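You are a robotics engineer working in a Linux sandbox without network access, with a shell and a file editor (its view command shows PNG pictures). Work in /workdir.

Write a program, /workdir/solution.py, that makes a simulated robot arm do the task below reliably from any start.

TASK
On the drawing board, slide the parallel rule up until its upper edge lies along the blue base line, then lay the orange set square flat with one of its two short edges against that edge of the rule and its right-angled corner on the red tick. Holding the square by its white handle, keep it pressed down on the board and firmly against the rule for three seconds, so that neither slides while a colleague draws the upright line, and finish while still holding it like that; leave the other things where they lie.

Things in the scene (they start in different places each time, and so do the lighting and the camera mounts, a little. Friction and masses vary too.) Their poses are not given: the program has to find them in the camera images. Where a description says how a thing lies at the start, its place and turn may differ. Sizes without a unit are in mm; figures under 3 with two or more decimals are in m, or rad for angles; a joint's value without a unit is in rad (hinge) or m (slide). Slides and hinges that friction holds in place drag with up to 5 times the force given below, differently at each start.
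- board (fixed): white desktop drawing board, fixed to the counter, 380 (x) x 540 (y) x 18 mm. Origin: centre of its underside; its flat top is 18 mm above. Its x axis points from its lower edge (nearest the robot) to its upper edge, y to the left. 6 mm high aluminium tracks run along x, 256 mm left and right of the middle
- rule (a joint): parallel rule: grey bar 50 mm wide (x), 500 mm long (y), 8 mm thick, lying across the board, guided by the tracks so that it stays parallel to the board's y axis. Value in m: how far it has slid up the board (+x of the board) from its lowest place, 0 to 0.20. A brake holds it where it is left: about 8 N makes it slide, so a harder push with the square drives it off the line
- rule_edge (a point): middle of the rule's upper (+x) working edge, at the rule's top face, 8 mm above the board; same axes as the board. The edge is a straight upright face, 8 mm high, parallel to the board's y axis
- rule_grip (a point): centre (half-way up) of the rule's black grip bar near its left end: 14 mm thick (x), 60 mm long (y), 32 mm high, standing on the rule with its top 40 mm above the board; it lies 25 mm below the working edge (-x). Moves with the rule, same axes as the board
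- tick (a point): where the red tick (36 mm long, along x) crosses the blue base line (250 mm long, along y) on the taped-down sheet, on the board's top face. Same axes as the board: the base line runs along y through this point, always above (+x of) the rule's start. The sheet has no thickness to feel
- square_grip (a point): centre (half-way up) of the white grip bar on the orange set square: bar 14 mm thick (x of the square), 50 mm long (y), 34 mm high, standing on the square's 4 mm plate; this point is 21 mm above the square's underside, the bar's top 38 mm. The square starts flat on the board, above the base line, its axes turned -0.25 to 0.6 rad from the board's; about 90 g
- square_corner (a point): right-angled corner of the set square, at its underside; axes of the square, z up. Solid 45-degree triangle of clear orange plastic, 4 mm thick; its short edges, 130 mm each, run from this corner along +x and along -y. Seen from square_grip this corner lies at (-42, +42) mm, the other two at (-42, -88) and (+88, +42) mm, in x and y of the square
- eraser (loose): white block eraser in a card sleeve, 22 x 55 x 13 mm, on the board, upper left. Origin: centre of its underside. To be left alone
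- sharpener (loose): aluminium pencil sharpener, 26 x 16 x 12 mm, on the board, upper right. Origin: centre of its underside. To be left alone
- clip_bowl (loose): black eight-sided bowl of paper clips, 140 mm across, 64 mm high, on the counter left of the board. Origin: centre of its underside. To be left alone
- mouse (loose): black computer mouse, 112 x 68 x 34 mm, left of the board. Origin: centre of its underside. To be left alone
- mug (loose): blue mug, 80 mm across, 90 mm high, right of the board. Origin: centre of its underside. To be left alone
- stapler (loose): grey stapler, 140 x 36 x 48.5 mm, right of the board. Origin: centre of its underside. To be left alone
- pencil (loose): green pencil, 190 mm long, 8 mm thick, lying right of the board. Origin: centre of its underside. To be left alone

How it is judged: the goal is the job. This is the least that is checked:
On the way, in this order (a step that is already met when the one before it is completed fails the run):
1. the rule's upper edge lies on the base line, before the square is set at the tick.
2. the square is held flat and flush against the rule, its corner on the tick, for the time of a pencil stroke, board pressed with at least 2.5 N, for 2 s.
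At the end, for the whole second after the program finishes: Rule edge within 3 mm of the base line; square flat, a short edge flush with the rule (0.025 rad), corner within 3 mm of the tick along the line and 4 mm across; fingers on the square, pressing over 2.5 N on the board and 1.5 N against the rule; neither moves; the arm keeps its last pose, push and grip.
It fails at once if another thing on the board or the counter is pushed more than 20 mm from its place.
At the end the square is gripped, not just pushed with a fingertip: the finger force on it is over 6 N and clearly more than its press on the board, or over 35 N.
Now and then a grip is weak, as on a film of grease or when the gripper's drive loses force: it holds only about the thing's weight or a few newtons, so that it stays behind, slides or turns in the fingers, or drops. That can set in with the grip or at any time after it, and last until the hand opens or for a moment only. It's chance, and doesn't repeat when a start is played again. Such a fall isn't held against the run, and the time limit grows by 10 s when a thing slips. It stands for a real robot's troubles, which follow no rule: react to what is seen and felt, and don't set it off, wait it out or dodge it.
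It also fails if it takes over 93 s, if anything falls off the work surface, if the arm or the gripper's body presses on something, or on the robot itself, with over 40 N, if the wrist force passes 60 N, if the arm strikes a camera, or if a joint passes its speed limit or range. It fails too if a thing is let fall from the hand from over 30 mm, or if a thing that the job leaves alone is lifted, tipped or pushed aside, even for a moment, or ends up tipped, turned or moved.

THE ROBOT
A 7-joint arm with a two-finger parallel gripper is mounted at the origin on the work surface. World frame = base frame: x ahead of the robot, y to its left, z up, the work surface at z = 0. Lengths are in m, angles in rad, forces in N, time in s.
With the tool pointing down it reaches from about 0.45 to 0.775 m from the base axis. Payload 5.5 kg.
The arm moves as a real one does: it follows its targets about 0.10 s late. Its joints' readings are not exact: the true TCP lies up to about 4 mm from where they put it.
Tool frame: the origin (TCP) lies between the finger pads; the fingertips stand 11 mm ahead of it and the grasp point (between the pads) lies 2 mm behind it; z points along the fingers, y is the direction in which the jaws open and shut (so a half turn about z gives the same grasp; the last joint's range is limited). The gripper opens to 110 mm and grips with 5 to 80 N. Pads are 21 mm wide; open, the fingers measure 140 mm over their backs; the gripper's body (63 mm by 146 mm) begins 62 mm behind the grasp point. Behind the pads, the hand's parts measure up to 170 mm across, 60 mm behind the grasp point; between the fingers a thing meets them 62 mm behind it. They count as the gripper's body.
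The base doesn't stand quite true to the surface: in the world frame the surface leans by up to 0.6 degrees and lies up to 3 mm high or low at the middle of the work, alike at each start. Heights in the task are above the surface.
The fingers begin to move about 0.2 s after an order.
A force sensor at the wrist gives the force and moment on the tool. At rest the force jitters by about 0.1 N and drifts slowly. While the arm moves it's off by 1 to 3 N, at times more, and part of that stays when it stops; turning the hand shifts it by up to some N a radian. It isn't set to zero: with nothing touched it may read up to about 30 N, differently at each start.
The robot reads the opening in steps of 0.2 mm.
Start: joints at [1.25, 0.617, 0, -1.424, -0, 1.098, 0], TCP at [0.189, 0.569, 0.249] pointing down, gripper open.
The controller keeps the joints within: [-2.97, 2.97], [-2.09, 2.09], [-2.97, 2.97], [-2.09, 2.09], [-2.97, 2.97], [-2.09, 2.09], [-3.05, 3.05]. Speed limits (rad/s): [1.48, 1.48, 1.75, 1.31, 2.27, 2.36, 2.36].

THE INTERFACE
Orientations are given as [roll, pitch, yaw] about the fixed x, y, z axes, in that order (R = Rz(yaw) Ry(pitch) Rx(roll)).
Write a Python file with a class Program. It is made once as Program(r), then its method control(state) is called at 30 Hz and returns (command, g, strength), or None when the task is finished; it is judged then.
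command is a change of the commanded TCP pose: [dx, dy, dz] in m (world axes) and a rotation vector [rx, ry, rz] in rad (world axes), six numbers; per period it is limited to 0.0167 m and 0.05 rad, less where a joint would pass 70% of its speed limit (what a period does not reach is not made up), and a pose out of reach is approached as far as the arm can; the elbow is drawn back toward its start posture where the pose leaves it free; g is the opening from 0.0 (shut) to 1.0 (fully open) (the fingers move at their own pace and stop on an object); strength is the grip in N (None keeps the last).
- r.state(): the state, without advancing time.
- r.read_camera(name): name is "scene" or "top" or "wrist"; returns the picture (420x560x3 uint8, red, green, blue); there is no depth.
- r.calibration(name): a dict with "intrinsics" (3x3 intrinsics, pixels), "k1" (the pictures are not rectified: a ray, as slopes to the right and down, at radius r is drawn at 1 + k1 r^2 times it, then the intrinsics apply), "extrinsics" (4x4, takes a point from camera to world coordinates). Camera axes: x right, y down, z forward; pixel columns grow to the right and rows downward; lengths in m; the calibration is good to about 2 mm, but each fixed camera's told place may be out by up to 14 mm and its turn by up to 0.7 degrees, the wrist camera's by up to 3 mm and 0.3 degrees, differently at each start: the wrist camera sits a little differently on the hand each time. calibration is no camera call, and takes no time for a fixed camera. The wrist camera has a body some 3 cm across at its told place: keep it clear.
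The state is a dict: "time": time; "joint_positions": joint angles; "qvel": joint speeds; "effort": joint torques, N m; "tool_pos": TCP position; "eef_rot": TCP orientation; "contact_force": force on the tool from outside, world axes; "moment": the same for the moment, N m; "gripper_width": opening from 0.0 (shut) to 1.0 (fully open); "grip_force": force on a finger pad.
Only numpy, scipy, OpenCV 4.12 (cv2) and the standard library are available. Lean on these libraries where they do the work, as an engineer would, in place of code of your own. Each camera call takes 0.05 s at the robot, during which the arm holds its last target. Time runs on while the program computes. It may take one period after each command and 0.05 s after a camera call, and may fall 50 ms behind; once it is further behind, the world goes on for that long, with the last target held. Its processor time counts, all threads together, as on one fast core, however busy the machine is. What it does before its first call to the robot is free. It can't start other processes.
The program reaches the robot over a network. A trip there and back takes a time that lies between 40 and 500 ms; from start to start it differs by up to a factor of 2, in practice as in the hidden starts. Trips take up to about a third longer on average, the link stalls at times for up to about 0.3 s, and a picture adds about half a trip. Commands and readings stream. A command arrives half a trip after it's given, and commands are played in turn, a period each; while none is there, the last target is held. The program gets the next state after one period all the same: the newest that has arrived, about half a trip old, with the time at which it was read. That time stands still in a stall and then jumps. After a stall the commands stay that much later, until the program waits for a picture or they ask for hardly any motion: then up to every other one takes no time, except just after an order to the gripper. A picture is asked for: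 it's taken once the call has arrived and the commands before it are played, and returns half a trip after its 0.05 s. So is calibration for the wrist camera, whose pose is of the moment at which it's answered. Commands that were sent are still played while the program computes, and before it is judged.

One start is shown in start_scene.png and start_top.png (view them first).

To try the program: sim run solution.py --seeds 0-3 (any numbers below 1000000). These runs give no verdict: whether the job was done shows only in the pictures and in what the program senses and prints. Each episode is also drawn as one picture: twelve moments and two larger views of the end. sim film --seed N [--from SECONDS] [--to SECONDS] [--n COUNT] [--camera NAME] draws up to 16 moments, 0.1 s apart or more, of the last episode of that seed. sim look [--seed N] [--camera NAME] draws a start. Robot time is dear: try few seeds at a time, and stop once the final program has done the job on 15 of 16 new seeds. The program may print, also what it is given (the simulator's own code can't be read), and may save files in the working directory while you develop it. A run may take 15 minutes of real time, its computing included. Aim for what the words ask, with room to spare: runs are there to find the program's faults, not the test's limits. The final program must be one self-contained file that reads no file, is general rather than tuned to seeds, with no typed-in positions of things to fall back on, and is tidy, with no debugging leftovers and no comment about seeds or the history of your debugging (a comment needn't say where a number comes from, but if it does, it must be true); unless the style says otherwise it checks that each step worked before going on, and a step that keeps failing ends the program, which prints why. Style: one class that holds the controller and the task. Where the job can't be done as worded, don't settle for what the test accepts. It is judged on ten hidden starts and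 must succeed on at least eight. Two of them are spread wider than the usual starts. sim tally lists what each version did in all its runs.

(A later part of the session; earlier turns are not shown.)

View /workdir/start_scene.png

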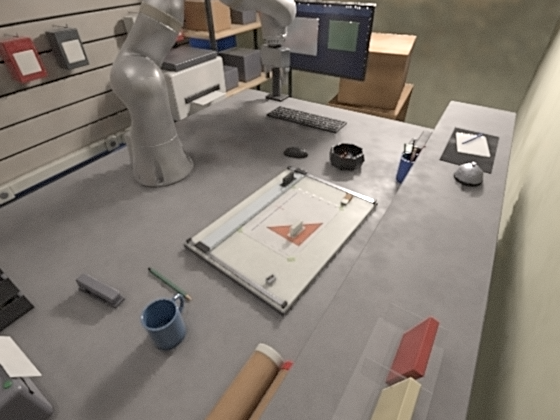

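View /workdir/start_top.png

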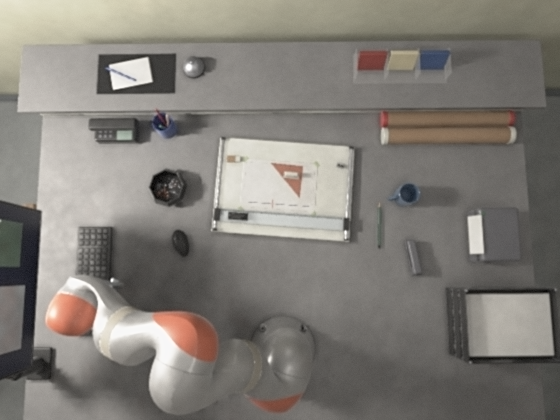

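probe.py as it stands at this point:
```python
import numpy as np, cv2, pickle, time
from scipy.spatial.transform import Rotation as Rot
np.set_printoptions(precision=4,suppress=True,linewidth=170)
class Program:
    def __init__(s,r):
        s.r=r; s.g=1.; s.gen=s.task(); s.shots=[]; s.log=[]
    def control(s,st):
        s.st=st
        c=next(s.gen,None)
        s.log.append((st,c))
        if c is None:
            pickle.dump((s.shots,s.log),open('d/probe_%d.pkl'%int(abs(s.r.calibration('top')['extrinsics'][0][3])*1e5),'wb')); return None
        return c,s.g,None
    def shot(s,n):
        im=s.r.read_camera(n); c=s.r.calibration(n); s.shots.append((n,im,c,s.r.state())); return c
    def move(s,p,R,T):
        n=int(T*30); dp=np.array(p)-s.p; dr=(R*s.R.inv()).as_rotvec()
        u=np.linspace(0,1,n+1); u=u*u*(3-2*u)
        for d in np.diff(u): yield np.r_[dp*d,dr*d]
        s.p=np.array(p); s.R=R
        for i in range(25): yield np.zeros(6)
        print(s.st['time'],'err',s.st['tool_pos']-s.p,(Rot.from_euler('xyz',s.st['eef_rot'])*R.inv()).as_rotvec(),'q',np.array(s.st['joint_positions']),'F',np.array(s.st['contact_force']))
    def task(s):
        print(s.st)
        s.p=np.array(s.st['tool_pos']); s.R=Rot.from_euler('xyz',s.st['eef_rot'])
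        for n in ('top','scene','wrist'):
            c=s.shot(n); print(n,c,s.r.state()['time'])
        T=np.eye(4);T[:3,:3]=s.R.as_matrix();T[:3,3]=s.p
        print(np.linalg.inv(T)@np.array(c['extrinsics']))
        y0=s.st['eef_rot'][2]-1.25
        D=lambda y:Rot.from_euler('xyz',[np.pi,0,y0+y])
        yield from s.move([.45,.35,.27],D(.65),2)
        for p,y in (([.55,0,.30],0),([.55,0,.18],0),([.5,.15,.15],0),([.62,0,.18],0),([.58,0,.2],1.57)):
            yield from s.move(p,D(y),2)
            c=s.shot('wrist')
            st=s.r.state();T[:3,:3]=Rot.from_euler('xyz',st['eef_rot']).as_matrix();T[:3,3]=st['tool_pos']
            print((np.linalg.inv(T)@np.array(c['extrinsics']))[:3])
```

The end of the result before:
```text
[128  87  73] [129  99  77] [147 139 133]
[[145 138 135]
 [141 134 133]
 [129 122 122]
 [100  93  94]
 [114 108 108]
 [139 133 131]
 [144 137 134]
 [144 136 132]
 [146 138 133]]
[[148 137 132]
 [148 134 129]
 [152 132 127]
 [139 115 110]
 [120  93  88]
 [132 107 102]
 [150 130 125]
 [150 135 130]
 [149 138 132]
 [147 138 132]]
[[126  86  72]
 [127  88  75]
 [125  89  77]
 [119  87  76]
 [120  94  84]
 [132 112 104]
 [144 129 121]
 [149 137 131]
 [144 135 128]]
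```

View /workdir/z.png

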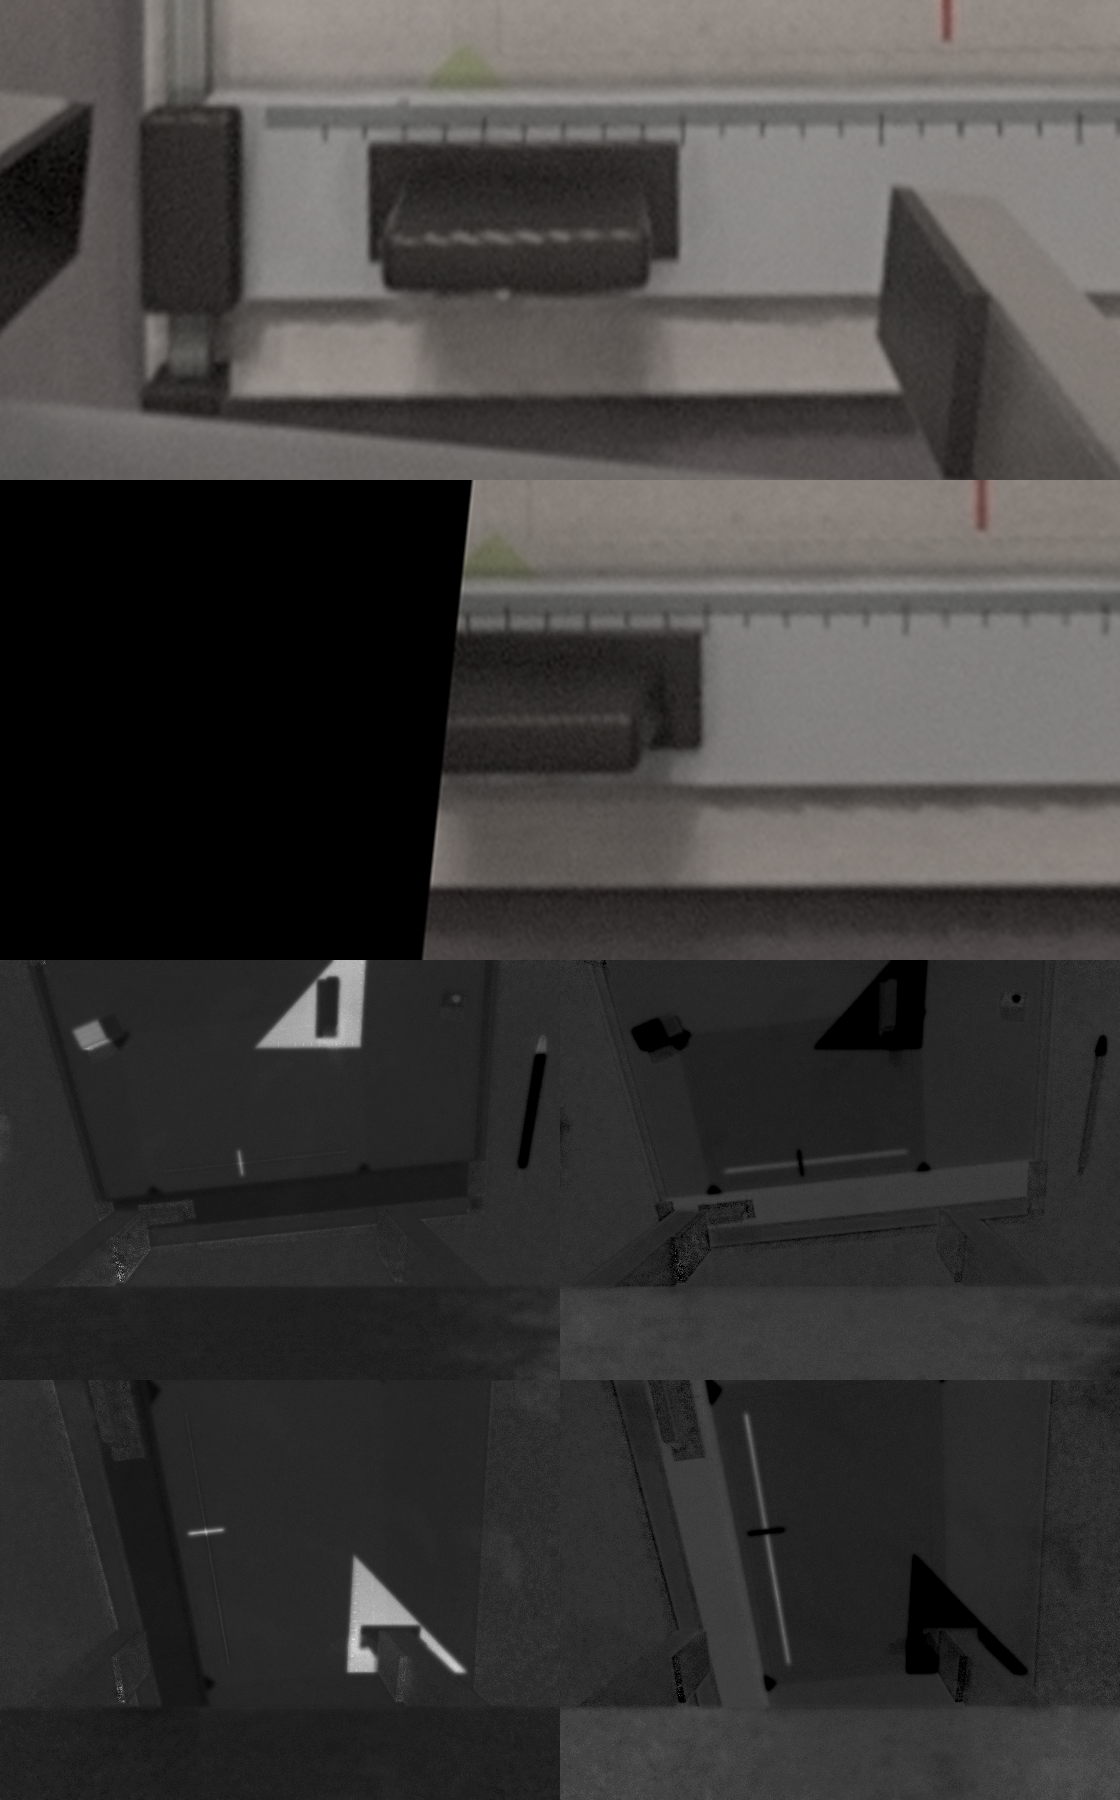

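```bash
cd /workdir; python3 - <<'E'
t=open('probe.py').read()
t=t[:t.index('    def task')].replace("d/probe_","d/survey_")+'''    def task(s):
        s.p=np.array(s.st['tool_pos']); s.R=Rot.from_euler('xyz',s.st['eef_rot'])
        T=np.eye(4);T[:3,:3]=s.R.as_matrix();T[:3,3]=s.p
        print((np.linalg.inv(T)@s.r.calibration('wrist')['extrinsics'])[:3],s.r.state()['time'])
        yield from s.move([.62,0,.36],Rot.from_euler('xyz',[np.pi,0,np.pi]),2.6)
        print(s.shot('wrist')['intrinsics'].ravel())
'''
open('probe2.py','w').write(t)
E
sim run probe2.py --seeds 5,6,8,12,15,16 | grep -v picture; python3 -c "
import cv2,numpy as np,pickle,glob
a=[pickle.load(open(f,'rb'))[0][0][1][...,::-1] for f in sorted(glob.glob('d/survey*'))]
cv2.imwrite('m.png',np.vstack([np.hstack(a[:3]),np.hstack(a[3:6])]))
"
```

View /workdir/m.png

```text
seed 5: ran (5.56 s)
  peaks (forces smoothed over 0.04 s; joint_speed as a share of its limit): {'wrist_N': 2.95, 'joint_speed': 0.43}
  printed:
    [[ 0.0007  0.9652  0.2616 -0.0661]
     [-1.      0.0004  0.0012 -0.0051]
     [ 0.0011 -0.2616  0.9652 -0.127 ]] 0.1083
    3.5333 err [ 0. -0.  0.] [-0.      0.     -0.0001] q [ 0.1519  0.5849 -0.2546 -1.1983  0.1422  1.3754 -0.0895] F [ 2.0001 -9.4409 -1.8204]
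    [310.0141   0.     278.4078   0.     310.0141 209.1481   0.       0.       1.    ]
seed 6: ran (5.81 s)
  peaks (forces smoothed over 0.04 s; joint_speed as a share of its limit): {'wrist_N': 6.69, 'joint_speed': 0.43}
  printed:
    [[ 0.0006  0.9652  0.2616 -0.0661]
     [-1.      0.0003  0.0013 -0.0051]
     [ 0.0011 -0.2616  0.9652 -0.127 ]] 0.1167
    3.5583 err [-0.  0. -0.] [ 0.0001  0.0001 -0.0001] q [ 0.1629  0.5865 -0.2732 -1.1985  0.1529  1.3762 -0.0962] F [-3.8638 10.0861  0.7512]
    [310.0141   0.     278.4078   0.     310.0141 209.1481   0.       0.       1.    ]
seed 8: ran (6.02 s)
  peaks (forces smoothed over 0.04 s; joint_speed as a share of its limit): {'wrist_N': 6.58, 'joint_speed': 0.43}
  printed:
    [[ 0.0006  0.9652  0.2616 -0.066 ]
     [-1.      0.0002  0.0012 -0.0051]
     [ 0.0011 -0.2616  0.9652 -0.127 ]] 0.1833
    3.5833 err [-0. -0. -0.] [-0. -0.  0.] q [ 0.1681  0.5873 -0.2821 -1.1985  0.1578  1.3767 -0.0994] F [-0.7015  0.803   6.7691]
    [310.0141   0.     278.4078   0.     310.0141 209.1481   0.       0.       1.    ]
seed 12: ran (5.72 s)
  peaks (forces smoothed over 0.04 s; joint_speed as a share of its limit): {'wrist_N': 2.12, 'joint_speed': 0.43}
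  printed:
    [[ 0.0006  0.9652  0.2616 -0.066 ]
     [-1.      0.0003  0.0012 -0.0051]
     [ 0.0011 -0.2616  0.9652 -0.127 ]] 0.1083
    3.5167 err [0. 0. 0.] [-0. -0.  0.] q [ 0.1603  0.5861 -0.2689 -1.1983  0.1503  1.376  -0.0946] F [ 2.7896 10.2798 -2.6336]
    [310.0141   0.     278.4078   0.     310.0141 209.1481   0.       0.       1.    ]
seed 15: ran (5.39 s)
  peaks (forces smoothed over 0.04 s; joint_speed as a share of its limit): {'wrist_N': 1.7, 'joint_speed': 0.43}
  printed:
    [[ 0.0006  0.9652  0.2616 -0.066 ]
     [-1.      0.0003  0.0012 -0.005 ]
     [ 0.0011 -0.2616  0.9652 -0.127 ]] 0.1
    3.5333 err [-0.  0.  0.] [ 0. -0.  0.] q [ 0.1477  0.5841 -0.2473 -1.1985  0.1381  1.3749 -0.087 ] F [-1.6811 -1.5621  3.5972]
    [310.0141   0.     278.4078   0.     310.0141 209.1481   0.       0.       1.    ]
seed 16: ran (5.45 s)
  peaks (forces smoothed over 0.04 s; joint_speed as a share of its limit): {'wrist_N': 5.06, 'joint_speed': 0.43}
  printed:
    [[ 0.0006  0.9652  0.2616 -0.0661]
     [-1.      0.0003  0.0012 -0.0051]
     [ 0.0011 -0.2616  0.9652 -0.127 ]] 0.1
    3.5417 err [ 0. -0.  0.] [-0.     -0.0001 -0.0001] q [ 0.1505  0.5846 -0.2522 -1.1983  0.1408  1.3752 -0.0886] F [ 4.4147 -1.1774  5.0237]
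    [310.0141   0.     278.4078   0.     310.0141 209.1481   0.       0.       1.    ]
6 run
```

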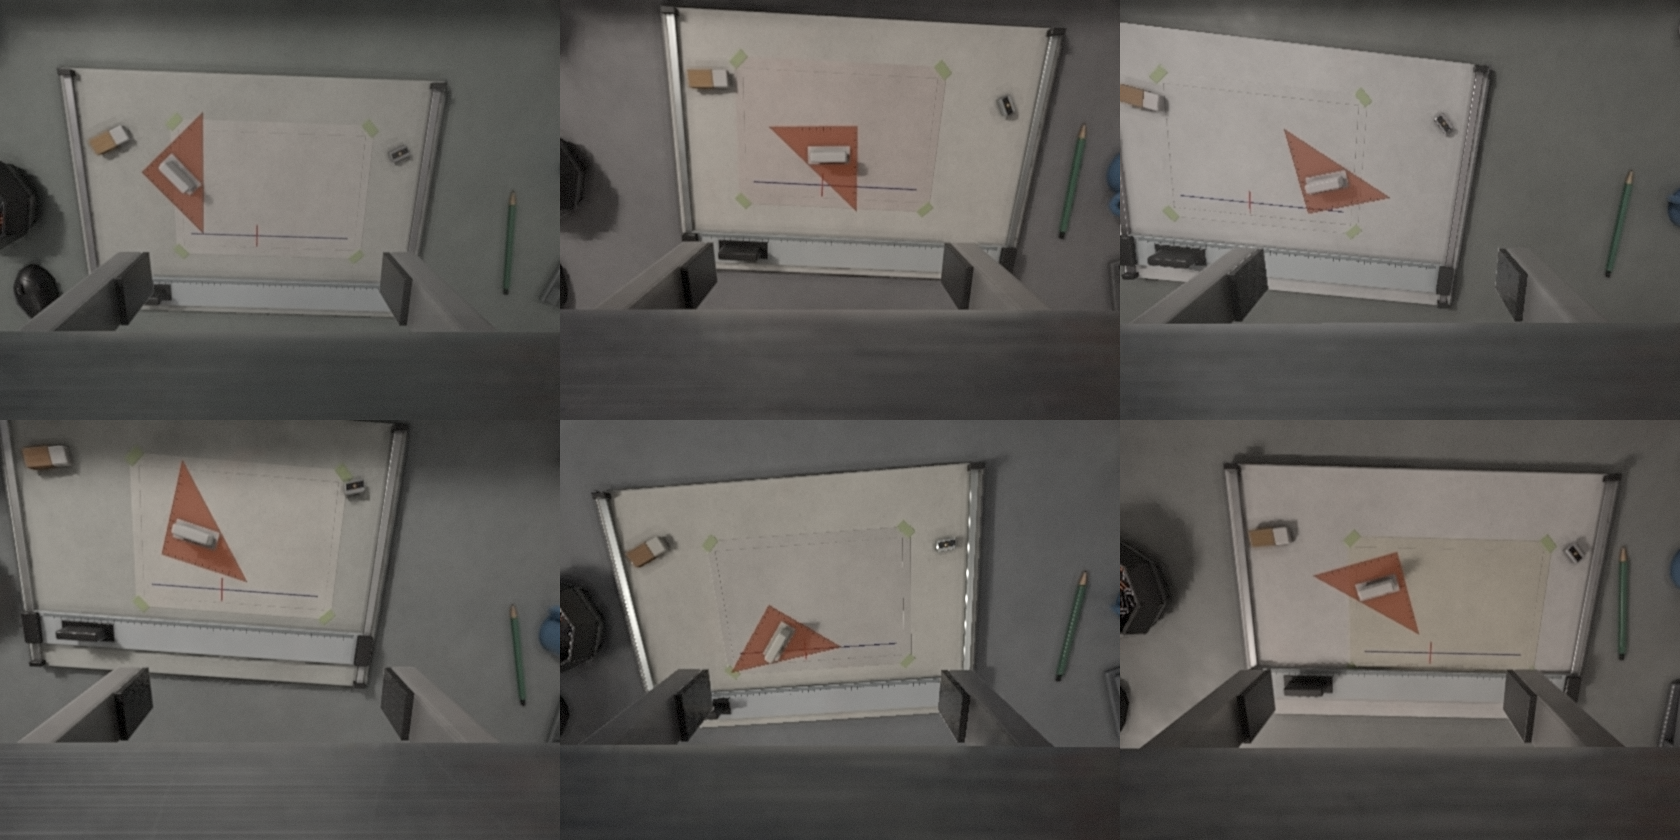

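```bash
cd /workdir; cat > solution.py <<'E'
"""Slide a parallel rule onto the base line, then hold a set square against it at the tick.

Everything is measured with the wrist camera. Gaps that must close exactly (rule to line,
corner to tick) are read within one picture, so that calibration errors cancel.

Board coordinates (u, v): u runs up the board from the base line, v to the left from the
board's middle. A hand pose is [x, y, z, roll, pitch, heading]; with zero angles the tool points
down, the camera is on its +x side and the jaws close along y.
"""
from collections import deque, namedtuple

import cv2
import numpy as np
from scipy import ndimage
from scipy.optimize import least_squares
from scipy.spatial.transform import Rotation

cv2.setNumThreads(1)

# Sizes of the things.
BOARD_THICKNESS = 0.018
TRACK_V = 0.256
BAR_THICKNESS = 0.014
RULE_GRIP_TO_EDGE = 0.025
FOOT_WIDTH, FOOT_LENGTH, FOOT_TOP = 0.030, 0.080, 0.010   # black plate under the rule's grip
PLATE_THICKNESS = 0.004
SQUARE_OUTLINE = np.array([[-0.042, 0.042], [-0.042, -0.088], [0.088, 0.042]])  # from its handle
CORNER = SQUARE_OUTLINE[0]

# The hand.
RATE = 30
FULL_OPENING = 0.110
READY_OPENING = 0.044
TOOL_DOWN = Rotation.from_euler("y", np.pi)
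HEADING_LIMIT = 2.8             # either side of the arm's plane, within the last joint's range

# Working heights of the TCP above the board, and grips.
LOOK_HEIGHT = 0.115
CLEAR_HEIGHT = 0.070
RULE_GRASP_HEIGHT = 0.031
SQUARE_GRASP_HEIGHT = 0.026
CARRY_LIFT = 0.022              # clears the eraser, the sharpener and the rule
RULE_PITCH = -0.26              # lets the camera see the base line while the rule is gripped
RULE_GRIP_FORCE = 80.0
SQUARE_GRIP_FORCE = 60.0

# Viewpoints for the first search: the middle of the arm's reach, then either side of it.
SURVEY_POINTS = [(0.61, 0.02, 0.37), (0.56, 0.14, 0.37), (0.56, -0.12, 0.37)]
TRIES = 4

View = namedtuple("View", "light red blue intrinsics k1 rotation centre")
Square = namedtuple("Square", "xy yaw z")   # handle's place, turn, height of the underside


# ---------------------------------------------------------------- geometry

def wrap(angle):
    return (angle + np.pi) % (2 * np.pi) - np.pi


def turned(points, angle):
    c, s = np.cos(angle), np.sin(angle)
    return np.asarray(points) @ np.array([[c, s], [-s, c]])


def tool_rotation(pose):
    return Rotation.from_euler("xyz", pose[3:]) * TOOL_DOWN


def on_plane(view, pixels, z):
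    """World xy at which the pixels' rays reach height z."""
    slopes = cv2.undistortPoints(np.asarray(pixels, float).reshape(-1, 1, 2), view.intrinsics,
                                 np.array([view.k1, 0, 0, 0])).reshape(-1, 2)
    rays = np.c_[slopes, np.ones(len(slopes))] @ view.rotation.T
    return view.centre[:2] + rays[:, :2] * ((z - view.centre[2]) / rays[:, 2:])


def rectified(view, channel, grid, z):
    """A channel sampled on a grid of world xy at height z; NaN outside the picture."""
    local = (np.dstack([grid, np.full(grid.shape[:2], z)]) - view.centre) @ view.rotation
    slopes = local[..., :2] / local[..., 2:]
    slopes *= 1 + view.k1 * (slopes ** 2).sum(-1, keepdims=True)
    pixels = slopes * np.diag(view.intrinsics)[:2] + view.intrinsics[:2, 2]
    return ndimage.map_coordinates(channel, [pixels[..., 1], pixels[..., 0]], order=1, cval=np.nan)


# ---------------------------------------------------------------- vision

def make_view(picture, intrinsics, k1, rotation, centre):
    """Log brightness and log colour ratios, whose contrasts do not depend on the lighting."""
    r, g, b = cv2.split(picture.astype(np.float32) + 4)
    red = np.log(r / g)
    return View(np.log((r + g) / 2), red - np.median(red[:len(red) // 2]), np.log(2 * b / (r + g)),
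                intrinsics, k1, rotation, centre)


def find_line(view, z):
    """The thin dark blue stroke: (its visible middle, its normal's angle, its visible length)."""
    size = int(0.003 * view.intrinsics[0, 0] / (view.centre[2] - z)) * 2 + 5
    kernel = np.ones((size, size), np.uint8)
    paper = cv2.morphologyEx(view.light, cv2.MORPH_CLOSE, kernel)
    dark = paper - view.light
    blue = cv2.morphologyEx(cv2.GaussianBlur(view.blue, (0, 0), 0.8), cv2.MORPH_TOPHAT, kernel)
    rows, cols = np.nonzero((dark > 0.13) & (blue > 0.018) & (blue > 0.06 * dark)
                            & (paper > np.percentile(paper, 90) - 0.5))
    if len(rows) < 30:
        return None
    points, weights = on_plane(view, np.c_[cols, rows], z), dark[rows, cols]
    best = 0
    for angle in np.arange(-0.6, 0.6, 0.008):
        across = turned(points, -angle)[:, 0]
        votes = np.convolve(np.bincount(((across - across.min()) / 0.001).astype(int)), [1, 1, 1])
        if votes.max() > best:
            best = votes.max()
            offsets = across - across.min() - (votes.argmax() - 0.5) * 0.001
    along = points[:, 1] - np.median(points[np.abs(offsets) < 0.003, 1])
    for _ in range(3):
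        near = (np.abs(offsets) < 0.003) & (np.abs(along) < 0.15)
        if near.sum() < 30:
            return None
        middle = np.average(points[near], axis=0, weights=weights[near])
        angle = -np.arctan(np.polyfit(points[near, 1], points[near, 0], 1, w=weights[near] ** 0.5)[0])
        offsets, along = turned(points - middle, -angle).T
    length = 0.004 * len(np.unique(np.round(along[near] / 0.004)))
    return (middle, angle, length) if length > 0.015 else None


def outline_points(view, mask, z):
    """Where the redness falls to half around a blob, as world xy at height z."""
    level = 0.5 * np.median(view.red[mask])
    nearby = cv2.dilate(mask.astype(np.uint8), np.ones((5, 5), np.uint8))
    fine = cv2.resize(view.red * nearby, None, fx=3, fy=3) > level
    contours, _ = cv2.findContours(fine.astype(np.uint8), cv2.RETR_EXTERNAL, cv2.CHAIN_APPROX_NONE)
    return on_plane(view, (np.vstack(contours)[::3, 0] - 1) / 3, z)


def fit_square(view, points, guess):
    """Fit the plate's silhouette to outline points: (Square, length of edge that agrees)."""
    camera, range_ = view.centre[:2], view.centre[2] - guess.z
    edges = np.roll(SQUARE_OUTLINE, -1, axis=0) - SQUARE_OUTLINE
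    lengths = np.linalg.norm(edges, axis=1)
    tangents = edges / lengths[:, None]
    normals = turned(tangents, -np.pi / 2)

    def edge_coordinates(p):
        eye = turned(camera - p[:2], -p[2])
        # An edge that faces the camera shows its underside's rim, the others their top's.
        heights = p[3] + PLATE_THICKNESS * (((eye - SQUARE_OUTLINE) * normals).sum(1) < 0)
        scales = (view.centre[2] - heights) / range_
        local = eye + turned(points - camera, -p[2])[:, None] * scales[:, None] - SQUARE_OUTLINE
        across, along = (local * normals).sum(-1), (local * tangents).sum(-1)
        nearest = np.hypot(across, along - np.clip(along, 0, lengths)).argmin(1)
        index = np.arange(len(points))
        return across[index, nearest], np.clip(along, 0, lengths)[index, nearest] + nearest

    p = np.r_[guess.xy, guess.yaw, guess.z]
    for gate in (0.008, 0.004, 0.002, 0.001):
        points = points[np.abs(edge_coordinates(p)[0]) < gate + 0.002 * range_]
        if len(points) < 40:
            return guess, 0.0
        p = least_squares(lambda q: np.r_[edge_coordinates(q)[0], 0.05 * (q[3] - guess.z)], p,
                          loss="soft_l1", f_scale=gate / 8, x_scale=[1, 1, 15, 5], max_nfev=10).x
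    across, along = edge_coordinates(p)
    stations = np.unique(np.round(along[np.abs(across) < 0.004 * range_] / 0.004))
    return Square(p[:2], wrap(p[2]), p[3]), 0.004 * len(stations)


def find_square(view, z, guess=None):
    """The orange triangle, near a guess if there is one; None if it is not seen."""
    orange = (cv2.GaussianBlur(view.red, (0, 0), 1) > 0.17).astype(np.uint8)
    orange = cv2.morphologyEx(orange, cv2.MORPH_OPEN, np.ones((3, 3), np.uint8))
    count, labels, stats, _ = cv2.connectedComponentsWithStats(orange)
    blobs = sorted((i for i in range(1, count) if stats[i, cv2.CC_STAT_AREA] > 400),
                   key=lambda i: -stats[i, cv2.CC_STAT_AREA])
    if guess is not None:
        if not blobs:
            return None
        square, support = fit_square(view, outline_points(view, np.isin(labels, blobs), guess.z), guess)
        return square if support > 0.11 else None
    for blob in blobs[:3]:
        points = outline_points(view, labels == blob, z)
        corners = cv2.minEnclosingTriangle((1000 * points[:, None]).astype(np.float32))[1][:, 0] / 1000
        spokes = corners - corners.mean(0)
        spoke = spokes[np.linalg.norm(spokes, axis=1).argmin()]     # towards the right angle
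        yaw = np.arctan2(spoke[1], spoke[0]) - np.arctan2(CORNER[1], CORNER[0])
        xy = corners.mean(0) - turned(SQUARE_OUTLINE.mean(0), yaw)
        square, support = fit_square(view, points, Square(xy, yaw, z))
        if support > 0.26 and abs(square.z - z) < 0.08 * (view.centre[2] - z):
            return square
    return None


class Program:
    """The task is a generator that yields one command per control period."""

    def __init__(self, r):
        self.robot = r
        self.state = None
        self.wrenches = deque(maxlen=RATE)
        self.pose = None                    # commanded hand pose
        self.opening = FULL_OPENING
        self.strength = SQUARE_GRIP_FORCE
        self.lens = None                    # intrinsics and k1 of the wrist camera
        self.mount = None                   # its rotation and place in the tool frame
        self.origin = None                  # world xy of board coordinates (0, 0)
        self.angle = None                   # turn of the board
        self.board_z = BOARD_THICKNESS
        self.square = None                  # where the square was last seen or put
        self.steps = self.task()

    def control(self, state):
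        if self.state is None or state["time"] > self.state["time"]:
            self.wrenches.append(np.r_[state["contact_force"], state["moment"]])
        self.state = state
        try:
            return next(self.steps), self.opening / FULL_OPENING, self.strength
        except StopIteration:
            return None
        except RuntimeError as reason:
            self.say(f"giving up: {reason}")
            return None

    def say(self, text):
        print(f"{self.state['time']:5.1f} s: {text}")

    # ------------------------------------------------------------ the task

    def task(self):
        self.start()
        yield from self.survey()
        if self.square_blocks_rule():
            yield from self.insist(self.park_square, "move the square out of the rule's way")
        yield from self.insist(self.set_rule, "slide the rule onto the base line")
        yield from self.insist(self.set_square, "hold the square at the tick")

    def insist(self, step, what):
        """Repeat a step, which returns None or what went wrong, letting go in between."""
        for _ in range(TRIES):
            trouble = yield from step()
            if trouble is None:
                self.say(f"done: {what}")
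                return
            self.say(trouble)
            yield from self.let_go()
        raise RuntimeError(f"could not {what}: {trouble}")

    def start(self):
        calibration = self.robot.calibration("wrist")
        camera = np.asarray(calibration["extrinsics"])
        tool = Rotation.from_euler("xyz", self.state["eef_rot"]).as_matrix()
        self.lens = np.asarray(calibration["intrinsics"], float), calibration["k1"]
        self.mount = tool.T @ camera[:3, :3], tool.T @ (camera[:3, 3] - self.state["tool_pos"])
        self.pose = self.measured_pose()

    def survey(self):
        """Find the base line, the board's middle and the square from high up."""
        for point in SURVEY_POINTS:
            yield from self.move(np.r_[point, 0, 0, 0], speed=0.30)
            view = yield from self.look()
            line, square = find_line(view, self.board_z), find_square(view, self.board_z)
            if line is not None and line[2] > 0.05 and square is not None:
                self.origin, self.angle, _ = line
                self.origin = self.to_world([0, self.find_board_middle(view)])
                self.square = square._replace(z=self.board_z)
                return
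        raise RuntimeError("the base line and the set square are not both in sight")

    # ------------------------------------------------------------ the rule

    def set_rule(self):
        self.opening = READY_OPENING
        foot = yield from self.measure_rule()
        if foot is None:
            return "the base line or the rule's grip is not in sight"
        grip = foot + [0, FOOT_LENGTH / 2 - 0.005]
        yield from self.move(self.rule_pose(grip, CLEAR_HEIGHT))
        trouble = yield from self.grasp(self.rule_pose(grip, RULE_GRASP_HEIGHT), RULE_GRIP_FORCE)
        if trouble:
            return trouble
        for _ in range(7):
            view = yield from self.look()
            if not self.bar_in_hand():
                return "the grip on the rule gave way"
            hand_u = self.to_board(self.pose[:2])[0]
            foot = self.find_foot(view, (hand_u - 0.015, hand_u + 0.015), (foot[1] - 0.012, foot[1] + 0.012))
            if foot is None:
                return "lost sight of the rule's grip"
            edge = self.to_world(foot + [RULE_GRIP_TO_EDGE, 0])
            if self.to_board(edge)[0] < -0.005:
                self.refine_line(view)
            gap = -self.to_board(edge)[0]
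            self.say(f"the rule's edge is {1000 * gap:.1f} mm below the base line")
            if abs(gap) < 0.0006:
                yield from self.let_go()
                return None
            # Stop once just short of the line, for a close look before the rule hides it.
            stroke = gap - 0.009 if gap > 0.016 else gap
            yield from self.move(self.shifted(u=stroke), speed=0.035, while_=self.bar_in_hand)
            yield from self.wait(0.2)
        return "the rule does not come to rest on the base line"

    def rule_pose(self, uv, height):
        return np.r_[self.to_world(uv), self.board_z + height, 0, RULE_PITCH, self.angle - np.pi / 2]

    def measure_rule(self):
        """Triangulate the base line from two views of the board's left half; return the foot's (u, v)."""
        views, lines = [], []
        for u in (0.045, -0.045):
            yield from self.move(self.rule_pose([u, TRACK_V / 2], LOOK_HEIGHT))
            views.append((yield from self.look()))
            lines.append(find_line(views[-1], self.board_z))
            if lines[-1] is None or abs(self.to_board(lines[-1][0])[0]) > 0.025:
                return None
        baseline = self.to_board(views[0].centre[:2])[0] - self.to_board(views[1].centre[:2])[0]
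        disparity = turned(lines[0][0] - lines[1][0], -lines[1][1])[0]
        camera_z = views[1].centre[2]
        board_z = camera_z - (camera_z - self.board_z) * baseline / (baseline - disparity)
        line = find_line(views[1], board_z)
        if line is None or abs(board_z - BOARD_THICKNESS) > 0.015:
            return None
        self.board_z = board_z
        middle, self.angle, _ = line
        self.origin = self.to_world([self.to_board(middle)[0], 0])
        return self.find_foot(views[1], (-0.21, 0.0), (0.09, 0.18))

    def refine_line(self, view):
        line = find_line(view, self.board_z)
        if line is not None and abs(self.to_board(line[0])[0]) < 0.003:
            self.origin = self.to_world([self.to_board(line[0])[0], 0])

    # ------------------------------------------------------------ the square

    def square_blocks_rule(self):
        outline = self.square.xy + turned(SQUARE_OUTLINE, self.square.yaw)
        return self.to_board(outline)[:, 0].min() < 0.008

    def grasp_heading(self, side):
        """Heading that puts the camera on the square's +y (side 1) or -y (side -1) side; None if out of range."""
        arm = np.arctan2(self.square.xy[1], self.square.xy[0])
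        twist = wrap(self.square.yaw + side * np.pi / 2 - arm)
        return arm + twist if abs(twist) < HEADING_LIMIT else None

    def pick_square(self, side):
        """Look at the square from close by, grip its handle and look again."""
        self.opening = READY_OPENING
        heading = self.grasp_heading(side)
        stand_off = self.square.xy - turned([0.04, 0], heading)
        yield from self.move(np.r_[stand_off, self.board_z + LOOK_HEIGHT, 0, 0, heading])
        square = find_square((yield from self.look()), self.board_z)
        if square is None:
            yield from self.search_square()
            return "the square was not where it was expected"
        turn, self.square = wrap(square.yaw - self.square.yaw), square
        if abs(turn) > 0.15:
            return "the square has turned since it was last seen"
        z = self.board_z + np.clip(square.z - self.board_z, -0.004, 0.004) / 2
        yield from self.move(np.r_[square.xy, z + CLEAR_HEIGHT, 0, 0, heading + turn])
        trouble = yield from self.grasp(np.r_[square.xy, z + SQUARE_GRASP_HEIGHT, 0, 0, heading + turn],
                                        SQUARE_GRIP_FORCE)
        if trouble:
            return trouble
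        square = find_square((yield from self.look()), z, square)
        if square is None:
            return "the square is not seen in the hand"
        self.square = square
        return None

    def search_square(self):
        self.opening = FULL_OPENING
        for point in SURVEY_POINTS:
            yield from self.move(np.r_[point, 0, 0, 0])
            square = find_square((yield from self.look()), self.board_z)
            if square is not None:
                self.square = square._replace(z=self.board_z)
                return
        raise RuntimeError("the set square is nowhere in sight")

    def carry(self, xy, yaw, z, speed=0.14):
        """Move the gripped square to a pose, stopping early if the grip fails."""
        start, square = self.pose, self.square
        turn = wrap(yaw - square.yaw)
        if abs(start[5] + turn) > np.pi:
            turn -= 2 * np.pi * np.sign(turn)
        offset = square.xy - start[:2]
        goal = np.r_[xy - turned(offset, turn), start[2] + z - square.z, start[3:5], start[5] + turn]
        yield from self.move(goal, speed, while_=self.bar_in_hand)
        moved = self.pose - start
        self.square = Square(self.pose[:2] + turned(offset, moved[5]), square.yaw + moved[5], square.z + moved[2])

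    def lift_square(self):
        """Lift the gripped square and see that it came along."""
        yield from self.carry(self.square.xy, self.square.yaw, self.square.z + CARRY_LIFT, speed=0.05)
        view = yield from self.look()
        if not (self.bar_in_hand() and self.seen_as_expected(view)):
            return "the square slipped as it was lifted"
        return None

    def seen_as_expected(self, view):
        seen = find_square(view, self.square.z, self.square)
        if seen is None:
            return False
        sight = [(s.xy + turned(SQUARE_OUTLINE, s.yaw) - view.centre[:2]) / (view.centre[2] - s.z)
                 for s in (seen, self.square)]
        print('   seen', seen, self.square, np.abs(sight[0] - sight[1]).max())
        return np.abs(sight[0] - sight[1]).max() < 0.03

    def park_square(self):
        """Lay the square, turned the way it is needed, in the free middle of the board."""
        headings = {side: self.grasp_heading(side) for side in (1, -1)}
        side = min((s for s in headings if headings[s] is not None),
                   key=lambda s: abs(headings[s] - self.pose[5]) + abs(headings[s] - s * np.pi / 2))
        trouble = yield from self.pick_square(side)
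        if trouble:
            return trouble
        rest_z = self.square.z
        trouble = yield from self.lift_square()
        if not trouble:
            place = self.to_world([0.108, 0])
            yield from self.carry(place, self.square.yaw, self.square.z)
            yield from self.carry(place, self.angle, self.square.z)
        if not self.bar_in_hand():
            return "the square slipped out of the fingers"
        yield from self.carry(self.square.xy, self.square.yaw, rest_z + 0.002, speed=0.04)
        if trouble:
            return trouble
        yield from self.let_go()
        return None

    def set_square(self):
        if abs(wrap(self.square.yaw - self.angle)) > 0.7:
            yield from self.insist(self.park_square, "turn the square round")
        trouble = yield from self.pick_square(1)
        if trouble:
            return trouble
        rest_z = self.square.z
        trouble = yield from self.lift_square()
        yield from self.carry(self.to_world([0.075, 0.0]), self.angle, self.square.z)
        tick = self.find_tick((yield from self.look()), -0.13, 0.17)
        print('tick', tick)
        yield from self.carry(self.to_world([0.008, tick - 0.008] - CORNER), self.angle, self.square.z)
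        yield from self.carry(self.square.xy, self.angle, rest_z + 0.004, speed=0.04)
        yield from self.experiment(tick)

    # ------------------------------------------------------------ measuring on the board

    def to_world(self, uv):
        return self.origin + turned(uv, self.angle)

    def to_board(self, xy):
        return turned(xy - self.origin, -self.angle)

    def patch(self, view, channel, us, vs, height=0.0):
        grid = self.to_world(np.stack(np.meshgrid(us, vs, indexing="ij"), -1))
        return rectified(view, channel, grid, self.board_z + height)

    def find_board_middle(self, view):
        """The v that lies half-way between the two tracks."""
        step, vs = 0.002, np.arange(-0.42, 0.42, 0.002)
        patch = self.patch(view, view.light, np.arange(0, 0.18, 0.004), vs)
        edges = np.abs(np.median(np.nan_to_num(np.gradient(patch, axis=1)), axis=0))
        tracks = ndimage.gaussian_filter1d(edges, 0.008 / step)
        shift = round(TRACK_V / step)
        score = np.roll(tracks, shift) + np.roll(tracks, -shift)
        return vs[np.where(np.abs(vs) < 0.16, score, 0).argmax()]

    def find_foot(self, view, u_range, v_range):
        """(u, v) of the middle of the right end of the black foot under the rule's grip, or None."""
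        step, margin = 0.0004, 0.02
        us = np.arange(u_range[0] - margin, u_range[1] + margin, step)
        vs = np.arange(v_range[0], v_range[1] + margin, step)
        patch = self.patch(view, view.light, us, vs, FOOT_TOP)
        du, dv = (ndimage.gaussian_filter(np.nan_to_num(g), 0.0009 / step) for g in np.gradient(patch, step))
        sides = ndimage.uniform_filter1d(du, round(0.006 / step), axis=1)
        end = ndimage.uniform_filter1d(dv, round(0.024 / step), axis=0)
        half, inset = round(FOOT_WIDTH / 2 / step), round(0.0045 / step)
        edges = [np.roll(sides, (-half, -inset), (0, 1)), -np.roll(sides, (half, -inset), (0, 1)), -end]
        score = np.cbrt(np.prod(np.maximum(edges, 0), axis=0))[half:-half, :-inset]
        i, j = np.unravel_index(score.argmax(), score.shape)
        print('   foot', score[i, j], us[i + half], vs[j])
        return np.array([us[i + half], vs[j]]) if score[i, j] > 90 else None

    def find_tick(self, view, v_min, v_max):
        """The v of the thin red stroke just above the base line, or None."""
        step = 0.00025
        vs = np.arange(v_min, v_max, step)
        red = np.median(np.nan_to_num(self.patch(view, view.red, np.arange(0.005, 0.015, 0.0005), vs)), axis=0)
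        ridge = ndimage.white_tophat(red, round(0.008 / step))
        if ridge.max() < 0.1:
            return None
        stroke = (np.abs(vs - vs[ridge.argmax()]) < 0.004) & (ridge > 0.4 * ridge.max())
        return np.average(vs[stroke], weights=ridge[stroke])

    # ------------------------------------------------------------ the hand

    def measured_pose(self):
        rotation = Rotation.from_euler("xyz", self.state["eef_rot"]) * TOOL_DOWN.inv()
        return np.r_[self.state["tool_pos"], rotation.as_euler("xyz")]

    def shifted(self, u=0.0, v=0.0, z=0.0):
        """The commanded pose, moved along the board's axes."""
        return self.pose + np.r_[turned([u, v], self.angle), z, 0, 0, 0]

    def step_to(self, pose):
        turn = tool_rotation(pose) * tool_rotation(self.pose).inv()
        command = np.r_[pose[:3] - self.pose[:3], turn.as_rotvec()]
        self.pose = pose
        return command

    def move(self, goal, speed=0.20, while_=lambda: True):
        """A smooth straight move at a mean speed, cut short when a condition fails."""
        start = self.pose
        distance, turn = np.linalg.norm(goal[:3] - start[:3]), np.linalg.norm(goal[3:] - start[3:])
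        seconds = max(np.hypot(distance / speed, turn / 0.95), 2.2 * distance ** 0.5, 0.2)
        for s in np.linspace(0, 1, int(seconds * RATE) + 2)[1:]:
            if not while_():
                return
            yield self.step_to(start + (goal - start) * s * s * (3 - 2 * s))

    def wait(self, seconds):
        for _ in range(round(seconds * RATE)):
            yield np.zeros(6)

    def look(self):
        """Let the arm come to rest and take a wrist picture."""
        yield from self.wait(0.3)
        for _ in range(4):
            picture = self.robot.read_camera("wrist")
            state = self.robot.state()
            yield np.zeros(6)
            if np.abs(state["qvel"]).max() < 0.02:
                break
        tool = Rotation.from_euler("xyz", state["eef_rot"]).as_matrix()
        return make_view(picture, *self.lens, tool @ self.mount[0], state["tool_pos"] + tool @ self.mount[1])

    def width(self):
        return self.state["gripper_width"] * FULL_OPENING

    def bar_in_hand(self):
        return abs(self.width() - BAR_THICKNESS) < 0.003

    def wrench(self, count=6):
        return np.mean(list(self.wrenches)[-count:], axis=0)

    def grasp(self, pose, strength):
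        """Lower the open fingers around a grip bar and shut them on it."""
        free = self.wrench()[2]

        def unhindered():
            return self.wrench(2)[2] - free < 12

        yield from self.move(pose, speed=0.05, while_=unhindered)
        if not unhindered():
            return "the fingers met something on the way down"
        self.opening, self.strength = 0.0, strength
        for _ in range(2 * RATE):
            yield np.zeros(6)
            if self.bar_in_hand() and self.state["grip_force"] > 0.5 * strength:
                return None
        return f"no firm grip ({1000 * self.width():.0f} mm, {self.state['grip_force']:.0f} N)"

    def let_go(self):
        """Open the fingers and rise clear of the grip bars."""
        self.opening = max(self.opening, READY_OPENING, self.width())
        for _ in range(2 * RATE):
            yield np.zeros(6)
            if self.width() > BAR_THICKNESS + 0.008:
                break
        rise = self.board_z + CLEAR_HEIGHT - self.pose[2]
        if rise > 0:
            yield from self.move(self.shifted(z=rise))
E
cat > wrap.py <<'E'

import pickle
np.set_printoptions(precision=4,suppress=True,linewidth=170)
_P=Program
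class _R:
    def __init__(s,r): s.r=r; s.last=None
    def state(s): return s.r.state()
    def calibration(s,n): return s.r.calibration(n)
    def read_camera(s,n): s.last=s.r.read_camera(n); return s.last
class Program(_P):
    def __init__(s,r):
        super().__init__(_R(r)); s.log=[]; s.shots=[]
    def control(s,st):
        try: c=super().control(st)
        except Exception:
            import traceback; print(traceback.format_exc()); c=None
        s.log.append((st,s.pose.copy(),s.measured_pose(),s.opening,s.angle))
        if c is None or (st['time']>90 and len(s.log)%30==0):
            n='d/run_%d.pkl'%int(abs(s.robot.calibration('top')['extrinsics'][0][3])*1e6)
            pickle.dump((s.shots,s.log),open(n,'wb')); print(n,'board_z %.4f'%s.board_z,'angle',s.angle,'origin',s.origin)
        return c
    def look(s):
        v=yield from super().look()
        s.shots.append((s.robot.last,tuple(v[3:]),s.state['time'],s.origin,s.angle,s.board_z,s.square and tuple(s.square)))
        return v
E
cat > exp.py <<'E'
    def experiment(s,tick):
        v=yield from s.look()
        sq=find_square(v,s.square.z,s.square); tick=s.find_tick(v,tick-.02,tick+.02)
        c=s.to_board(sq.xy+turned(CORNER,sq.yaw)); print('corner',c,'tick',tick,'yaw',sq.yaw-s.angle,sq.z,s.square.z,s.board_z)
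        yield from s.wait(.5); w0=s.wrench(12); p0=s.pose.copy()
        def W():
            w=s.wrench(4)-w0; return np.r_[turned(w[:2],-s.angle),w[2],turned(w[3:5],-s.angle),w[5]]
        def rep(t):
            d=s.pose-p0;e=s.measured_pose()-s.pose
            print(t,'%.1f'%s.state['time'],(np.r_[turned(d[:2],-s.angle),d[2:]]*1e3).round(2),'err',(e*1e3).round(2),W().round(3))
        for i in range(30):
            yield from s.move(s.shifted(z=-.0004)); yield from s.wait(.4); rep('down')
            if W()[2]>12: break
        for i in range(4): yield from s.wait(.6); rep('hold')
        for i in range(30):
            yield from s.move(s.shifted(z=.0004)); yield from s.wait(.4); rep('up')
            if W()[2]<.5: break
        yield from s.move(s.shifted(z=.001,u=-c[0]+.002,v=tick-c[1])); yield from s.wait(.6); rep('near')
        for i in range(30):
            yield from s.move(s.shifted(u=-.0003)); yield from s.wait(.4); rep('push')
            if W()[0]>5: break
        for i in range(3): yield from s.wait(.6); rep('hold')
        for i in range(30):
            yield from s.move(s.shifted(z=-.0003)); yield from s.wait(.4); rep('down')
            if W()[2]>8: break
        for i in range(4): yield from s.wait(.6); rep('hold')
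        v=yield from s.look()
E
cat solution.py wrap.py exp.py > dev.py; sim run dev.py --seeds 3,5
```

```text
seed 3: ran (56.0 s)
  peaks (forces smoothed over 0.04 s; joint_speed as a share of its limit): {'wrist_N': 20.03, 'joint_speed': 0.67}
  printed:
       foot 394.43478 -0.05279999999999491 0.13319999999999974
       foot 400.4569 -0.0521999999999951 0.13279999999999967
     10.6 s: the rule's edge is 26.7 mm below the base line
       foot 413.97775 -0.034800000000000025 0.13279999999999959
     12.1 s: the rule's edge is 9.9 mm below the base line
       foot 408.4227 -0.02499999999999998 0.13279999999999953
     13.3 s: the rule's edge is 0.0 mm below the base line
     14.3 s: done: slide the rule onto the base line
       seen Square(xy=array([0.6423, 0.003 ]), yaw=np.float64(0.01332912898790628), z=np.float64(0.04109204547304497)) Square(xy=array([0.6425, 0.0031]), yaw=np.float64(0.01369485211915844), z=np.float64(0.04115167237799791)) 0.0011979139906280745
    tick 0.015531084738485128
    corner [0.0078 0.0076] tick 0.015750027660520617 yaw -0.001647514985447296 0.023006215416906978 0.023151672377997923 0.018481068090817343
    down 26.7 [ 0.   0.  -0.4  0.   0.   0. ] err [-0.03  0.01 -0.04  0.06 -0.02  0.04] [ 0.046 -0.045 -0.126  0.002 -0.001 -0.003]
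    down 27.3 [ 0.   0.  -0.8  0.   0.   0. ] err [-0.02 -0.01 -0.03  0.02 -0.    0.04] [-0.036 -0.126 -0.076  0.     0.002 -0.003]
    down 27.9 [ 0.   0.  -1.2  0.   0.   0. ] err [-0.01 -0.   -0.01  0.02 -0.03 -0.  ] [ 0.01  -0.22  -0.254 -0.001 -0.003 -0.004]
    down 28.6 [ 0.   0.  -1.6  0.   0.   0. ] err [-0.01  0.01 -0.02  0.01 -0.03  0.05] [ 0.179 -0.172 -0.219  0.001  0.001  0.002]
    down 29.2 [ 0.  0. -2.  0.  0.  0.] err [-0.03 -0.01 -0.02  0.06  0.   -0.  ] [ 0.161 -0.126 -0.154  0.006  0.001 -0.002]
    down 29.8 [ 0.   0.  -2.4  0.   0.   0. ] err [-0.03 -0.02 -0.03  0.04 -0.01  0.01] [ 0.143 -0.096 -0.038 -0.003  0.    -0.008]
    down 30.5 [ 0.   0.  -2.8  0.   0.   0. ] err [-0.05 -0.01 -0.03  0.1   0.01  0.  ] [ 0.185 -0.237  0.016 -0.008  0.     0.   ]
    down 31.1 [ 0.   0.  -3.2  0.   0.   0. ] err [-0.06 -0.02 -0.04  0.14 -0.01 -0.  ] [ 0.169 -0.112  0.002  0.002 -0.008  0.   ]
    down 31.7 [ 0.   0.  -3.6  0.   0.   0. ] err [-0.01 -0.04 -0.01  0.03  0.02 -0.01] [ 0.198 -0.032 -0.034  0.004 -0.005  0.002]
    down 32.4 [ 0.  0. -4.  0.  0.  0.] err [-0.01  0.01 -0.01  0.03 -0.01  0.08] [-0.11  -0.155  0.372  0.009 -0.01   0.004]
    down 33.0 [ 0.   0.  -4.4  0.   0.   0. ] err [ 0.09 -0.03  0.15 -0.19  0.02 -0.01] [-1.704  0.119  6.919  0.073  0.082 -0.004]
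    down 33.6 [ 0.   0.  -4.8  0.   0.   0. ] err [ 0.19 -0.01  0.44 -0.25  0.01  0.04] [-5.138  0.852 19.741  0.116  0.666 -0.007]
    hold 34.2 [ 0.   0.  -4.8  0.   0.   0. ] err [ 0.15 -0.01  0.41 -0.18  0.02  0.03] [-5.378  0.623 19.8    0.1    0.682 -0.009]
    hold 34.8 [ 0.   0.  -4.8  0.   0.   0. ] err [ 0.18 -0.05  0.45 -0.27  0.06  0.05] [-5.488  0.548 19.848  0.058  0.712  0.003]
    hold 35.4 [ 0.   0.  -4.8  0.   0.   0. ] err [ 0.17 -0.02  0.44 -0.21  0.04  0.06] [-5.526  0.619 20.01   0.069  0.736  0.004]
    hold 36.0 [ 0.   0.  -4.8  0.   0.   0. ] err [ 0.14 -0.02  0.43 -0.16  0.03  0.04] [-5.646  0.685 20.115  0.068  0.751  0.   ]
    up 36.7 [ 0.   0.  -4.4  0.   0.   0. ] err [ 0.16 -0.04  0.13 -0.37  0.06  0.01] [-0.684 -0.3    5.877 -0.018 -0.091  0.004]
    up 37.3 [ 0.  0. -4.  0.  0.  0.] err [ 0.02  0.01 -0.   -0.04 -0.03  0.03] [ 0.314  0.047  0.219  0.014 -0.057 -0.002]
    near 38.1 [-5.79  8.11 -3.    0.    0.    0.  ] err [-0.01  0.01 -0.02  0.01 -0.03  0.04] [-0.206 -0.054 -0.179  0.001 -0.    -0.004]
    push 38.8 [-6.09  8.11 -3.    0.    0.    0.  ] err [-0.01 -0.   -0.02  0.03 -0.03 -0.  ] [-0.108 -0.113  0.025 -0.003  0.     0.   ]
    push 39.4 [-6.39  8.11 -3.    0.    0.    0.  ] err [-0.03 -0.03 -0.05  0.08  0.01 -0.02] [-0.004 -0.082  0.062  0.001 -0.002 -0.004]
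    push 40.0 [-6.69  8.11 -3.    0.    0.    0.  ] err [-0.02 -0.01 -0.03  0.05 -0.    0.04] [-0.1   -0.009  0.074 -0.003 -0.002 -0.002]
    push 40.7 [-6.99  8.11 -3.    0.    0.    0.  ] err [ 0.01 -0.01 -0.01 -0.01 -0.01 -0.02] [-0.088 -0.2    0.097 -0.007  0.007  0.001]
    push 41.3 [-7.29  8.11 -3.    0.    0.    0.  ] err [-0.01 -0.01 -0.01  0.03 -0.02 -0.03] [-0.04  -0.079  0.123 -0.009  0.003 -0.001]
    push 41.9 [-7.59  8.11 -3.    0.    0.    0.  ] err [-0.03 -0.   -0.04  0.1  -0.02  0.02] [-0.079 -0.183 -0.007 -0.002  0.001 -0.003]
    push 42.5 [-7.89  8.11 -3.    0.    0.    0.  ] err [-0.04 -0.01 -0.05  0.12 -0.01  0.02] [-0.071 -0.158  0.14   0.001  0.003  0.   ]
    push 43.2 [-8.19  8.11 -3.    0.    0.    0.  ] err [-0.02 -0.   -0.03  0.06  0.01  0.08] [ 0.084 -0.044 -0.089 -0.007 -0.007 -0.006]
    push 43.8 [-8.49  8.11 -3.    0.    0.    0.  ] err [ 0.01  0.01 -0.03 -0.01 -0.02  0.08] [ 0.33   0.004 -0.044  0.017 -0.069  0.019]
    push 44.5 [-8.79  8.11 -3.    0.    0.    0.  ] err [ 0.17  0.05  0.03 -0.47 -0.02  0.16] [ 1.819  0.491 -0.164  0.106 -0.402  0.113]
    push 45.1 [-9.09  8.11 -3.    0.    0.    0.  ] err [ 0.37  0.07  0.08 -0.99 -0.01  0.25] [ 3.841  0.543 -0.886  0.133 -0.871  0.143]
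    push 45.7 [-9.39  8.11 -3.    0.    0.    0.  ] err [ 0.61  0.07  0.15 -1.65  0.05  0.25] [ 6.052  0.638 -1.6    0.153 -1.403  0.137]
    hold 46.3 [-9.39  8.11 -3.    0.    0.    0.  ] err [ 0.6   0.05  0.15 -1.64  0.07  0.21] [ 6.207  0.634 -1.677  0.149 -1.404  0.137]
    hold 46.9 [-9.39  8.11 -3.    0.    0.    0.  ] err [ 0.59  0.07  0.14 -1.62  0.06  0.22] [ 6.111  0.717 -1.566  0.16  -1.399  0.142]
    hold 47.5 [-9.39  8.11 -3.    0.    0.    0.  ] err [ 0.58  0.03  0.15 -1.61  0.05  0.16] [ 6.148  0.636 -1.694  0.16  -1.386  0.143]
    down 48.2 [-9.39  8.11 -3.3   0.    0.    0.  ] err [ 0.61  0.05  0.21 -1.63  0.07  0.22] [ 5.841  0.477  1.579  0.101 -1.203  0.138]
    down 48.8 [-9.39  8.11 -3.6   0.    0.    0.  ] err [ 0.65  0.02  0.24 -1.71  0.09  0.22] [ 5.716  0.293  1.88   0.023 -1.187  0.147]
    down 49.4 [-9.39  8.11 -3.9   0.    0.    0.  ] err [ 0.63 -0.01  0.22 -1.69  0.16  0.21] [ 5.935  0.042  1.961 -0.015 -1.19   0.15 ]
    down 50.1 [-9.39  8.11 -4.2   0.    0.    0.  ] err [ 0.63 -0.03  0.23 -1.69  0.14  0.1 ] [ 5.926 -0.077  1.847 -0.026 -1.192  0.144]
    down 50.7 [-9.39  8.11 -4.5   0.    0.    0.  ] err [ 0.64 -0.03  0.23 -1.68  0.19  0.21] [ 6.079 -0.057  1.778 -0.036 -1.203  0.149]
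    down 51.3 [-9.39  8.11 -4.8   0.    0.    0.  ] err [ 0.62 -0.01  0.39 -1.54  0.09  0.12] [ 2.778  0.438 10.334  0.023 -0.719  0.15 ]
    hold 51.9 [-9.39  8.11 -4.8   0.    0.    0.  ] err [ 0.61 -0.    0.39 -1.55  0.1   0.13] [ 2.621  0.278 10.324  0.022 -0.696  0.143]
    hold 52.5 [-9.39  8.11 -4.8   0.    0.    0.  ] err [ 0.58  0.01  0.36 -1.47  0.09  0.19] [ 2.51   0.41  10.476  0.03  -0.685  0.142]
    hold 53.1 [-9.39  8.11 -4.8   0.    0.    0.  ] err [ 0.59  0.02  0.38 -1.49  0.1   0.24] [ 2.478  0.356 10.547  0.024 -0.672  0.146]
    hold 53.7 [-9.39  8.11 -4.8   0.    0.    0.  ] err [ 0.59 -0.02  0.38 -1.45  0.14  0.2 ] [ 2.357  0.438 10.634  0.029 -0.646  0.147]
     54.5 s: done: hold the square at the tick
    d/run_304985.pkl board_z 0.0185 angle 0.020717255422414593 origin [ 0.5162 -0.0266]
seed 5: ran (27.74 s)
  peaks (forces smoothed over 0.04 s; joint_speed as a share of its limit): {'wrist_N': 2.8, 'joint_speed': 0.46}
  printed:
      9.2 s: the square was not where it was expected
     14.8 s: the square was not where it was expected
     20.5 s: the square was not where it was expected
     26.2 s: the square was not where it was expected
     26.2 s: giving up: could not move the square out of the rule's way: the square was not where it was expected
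    d/run_288569.pkl board_z 0.0180 angle -0.050071320951062086 origin [ 0.5952 -0.034 ]
seed 3 drawn, picture: /workdir/pics/film_9_3.png
seed 5 drawn, picture: /workdir/pics/film_9_5.png
2 run
```

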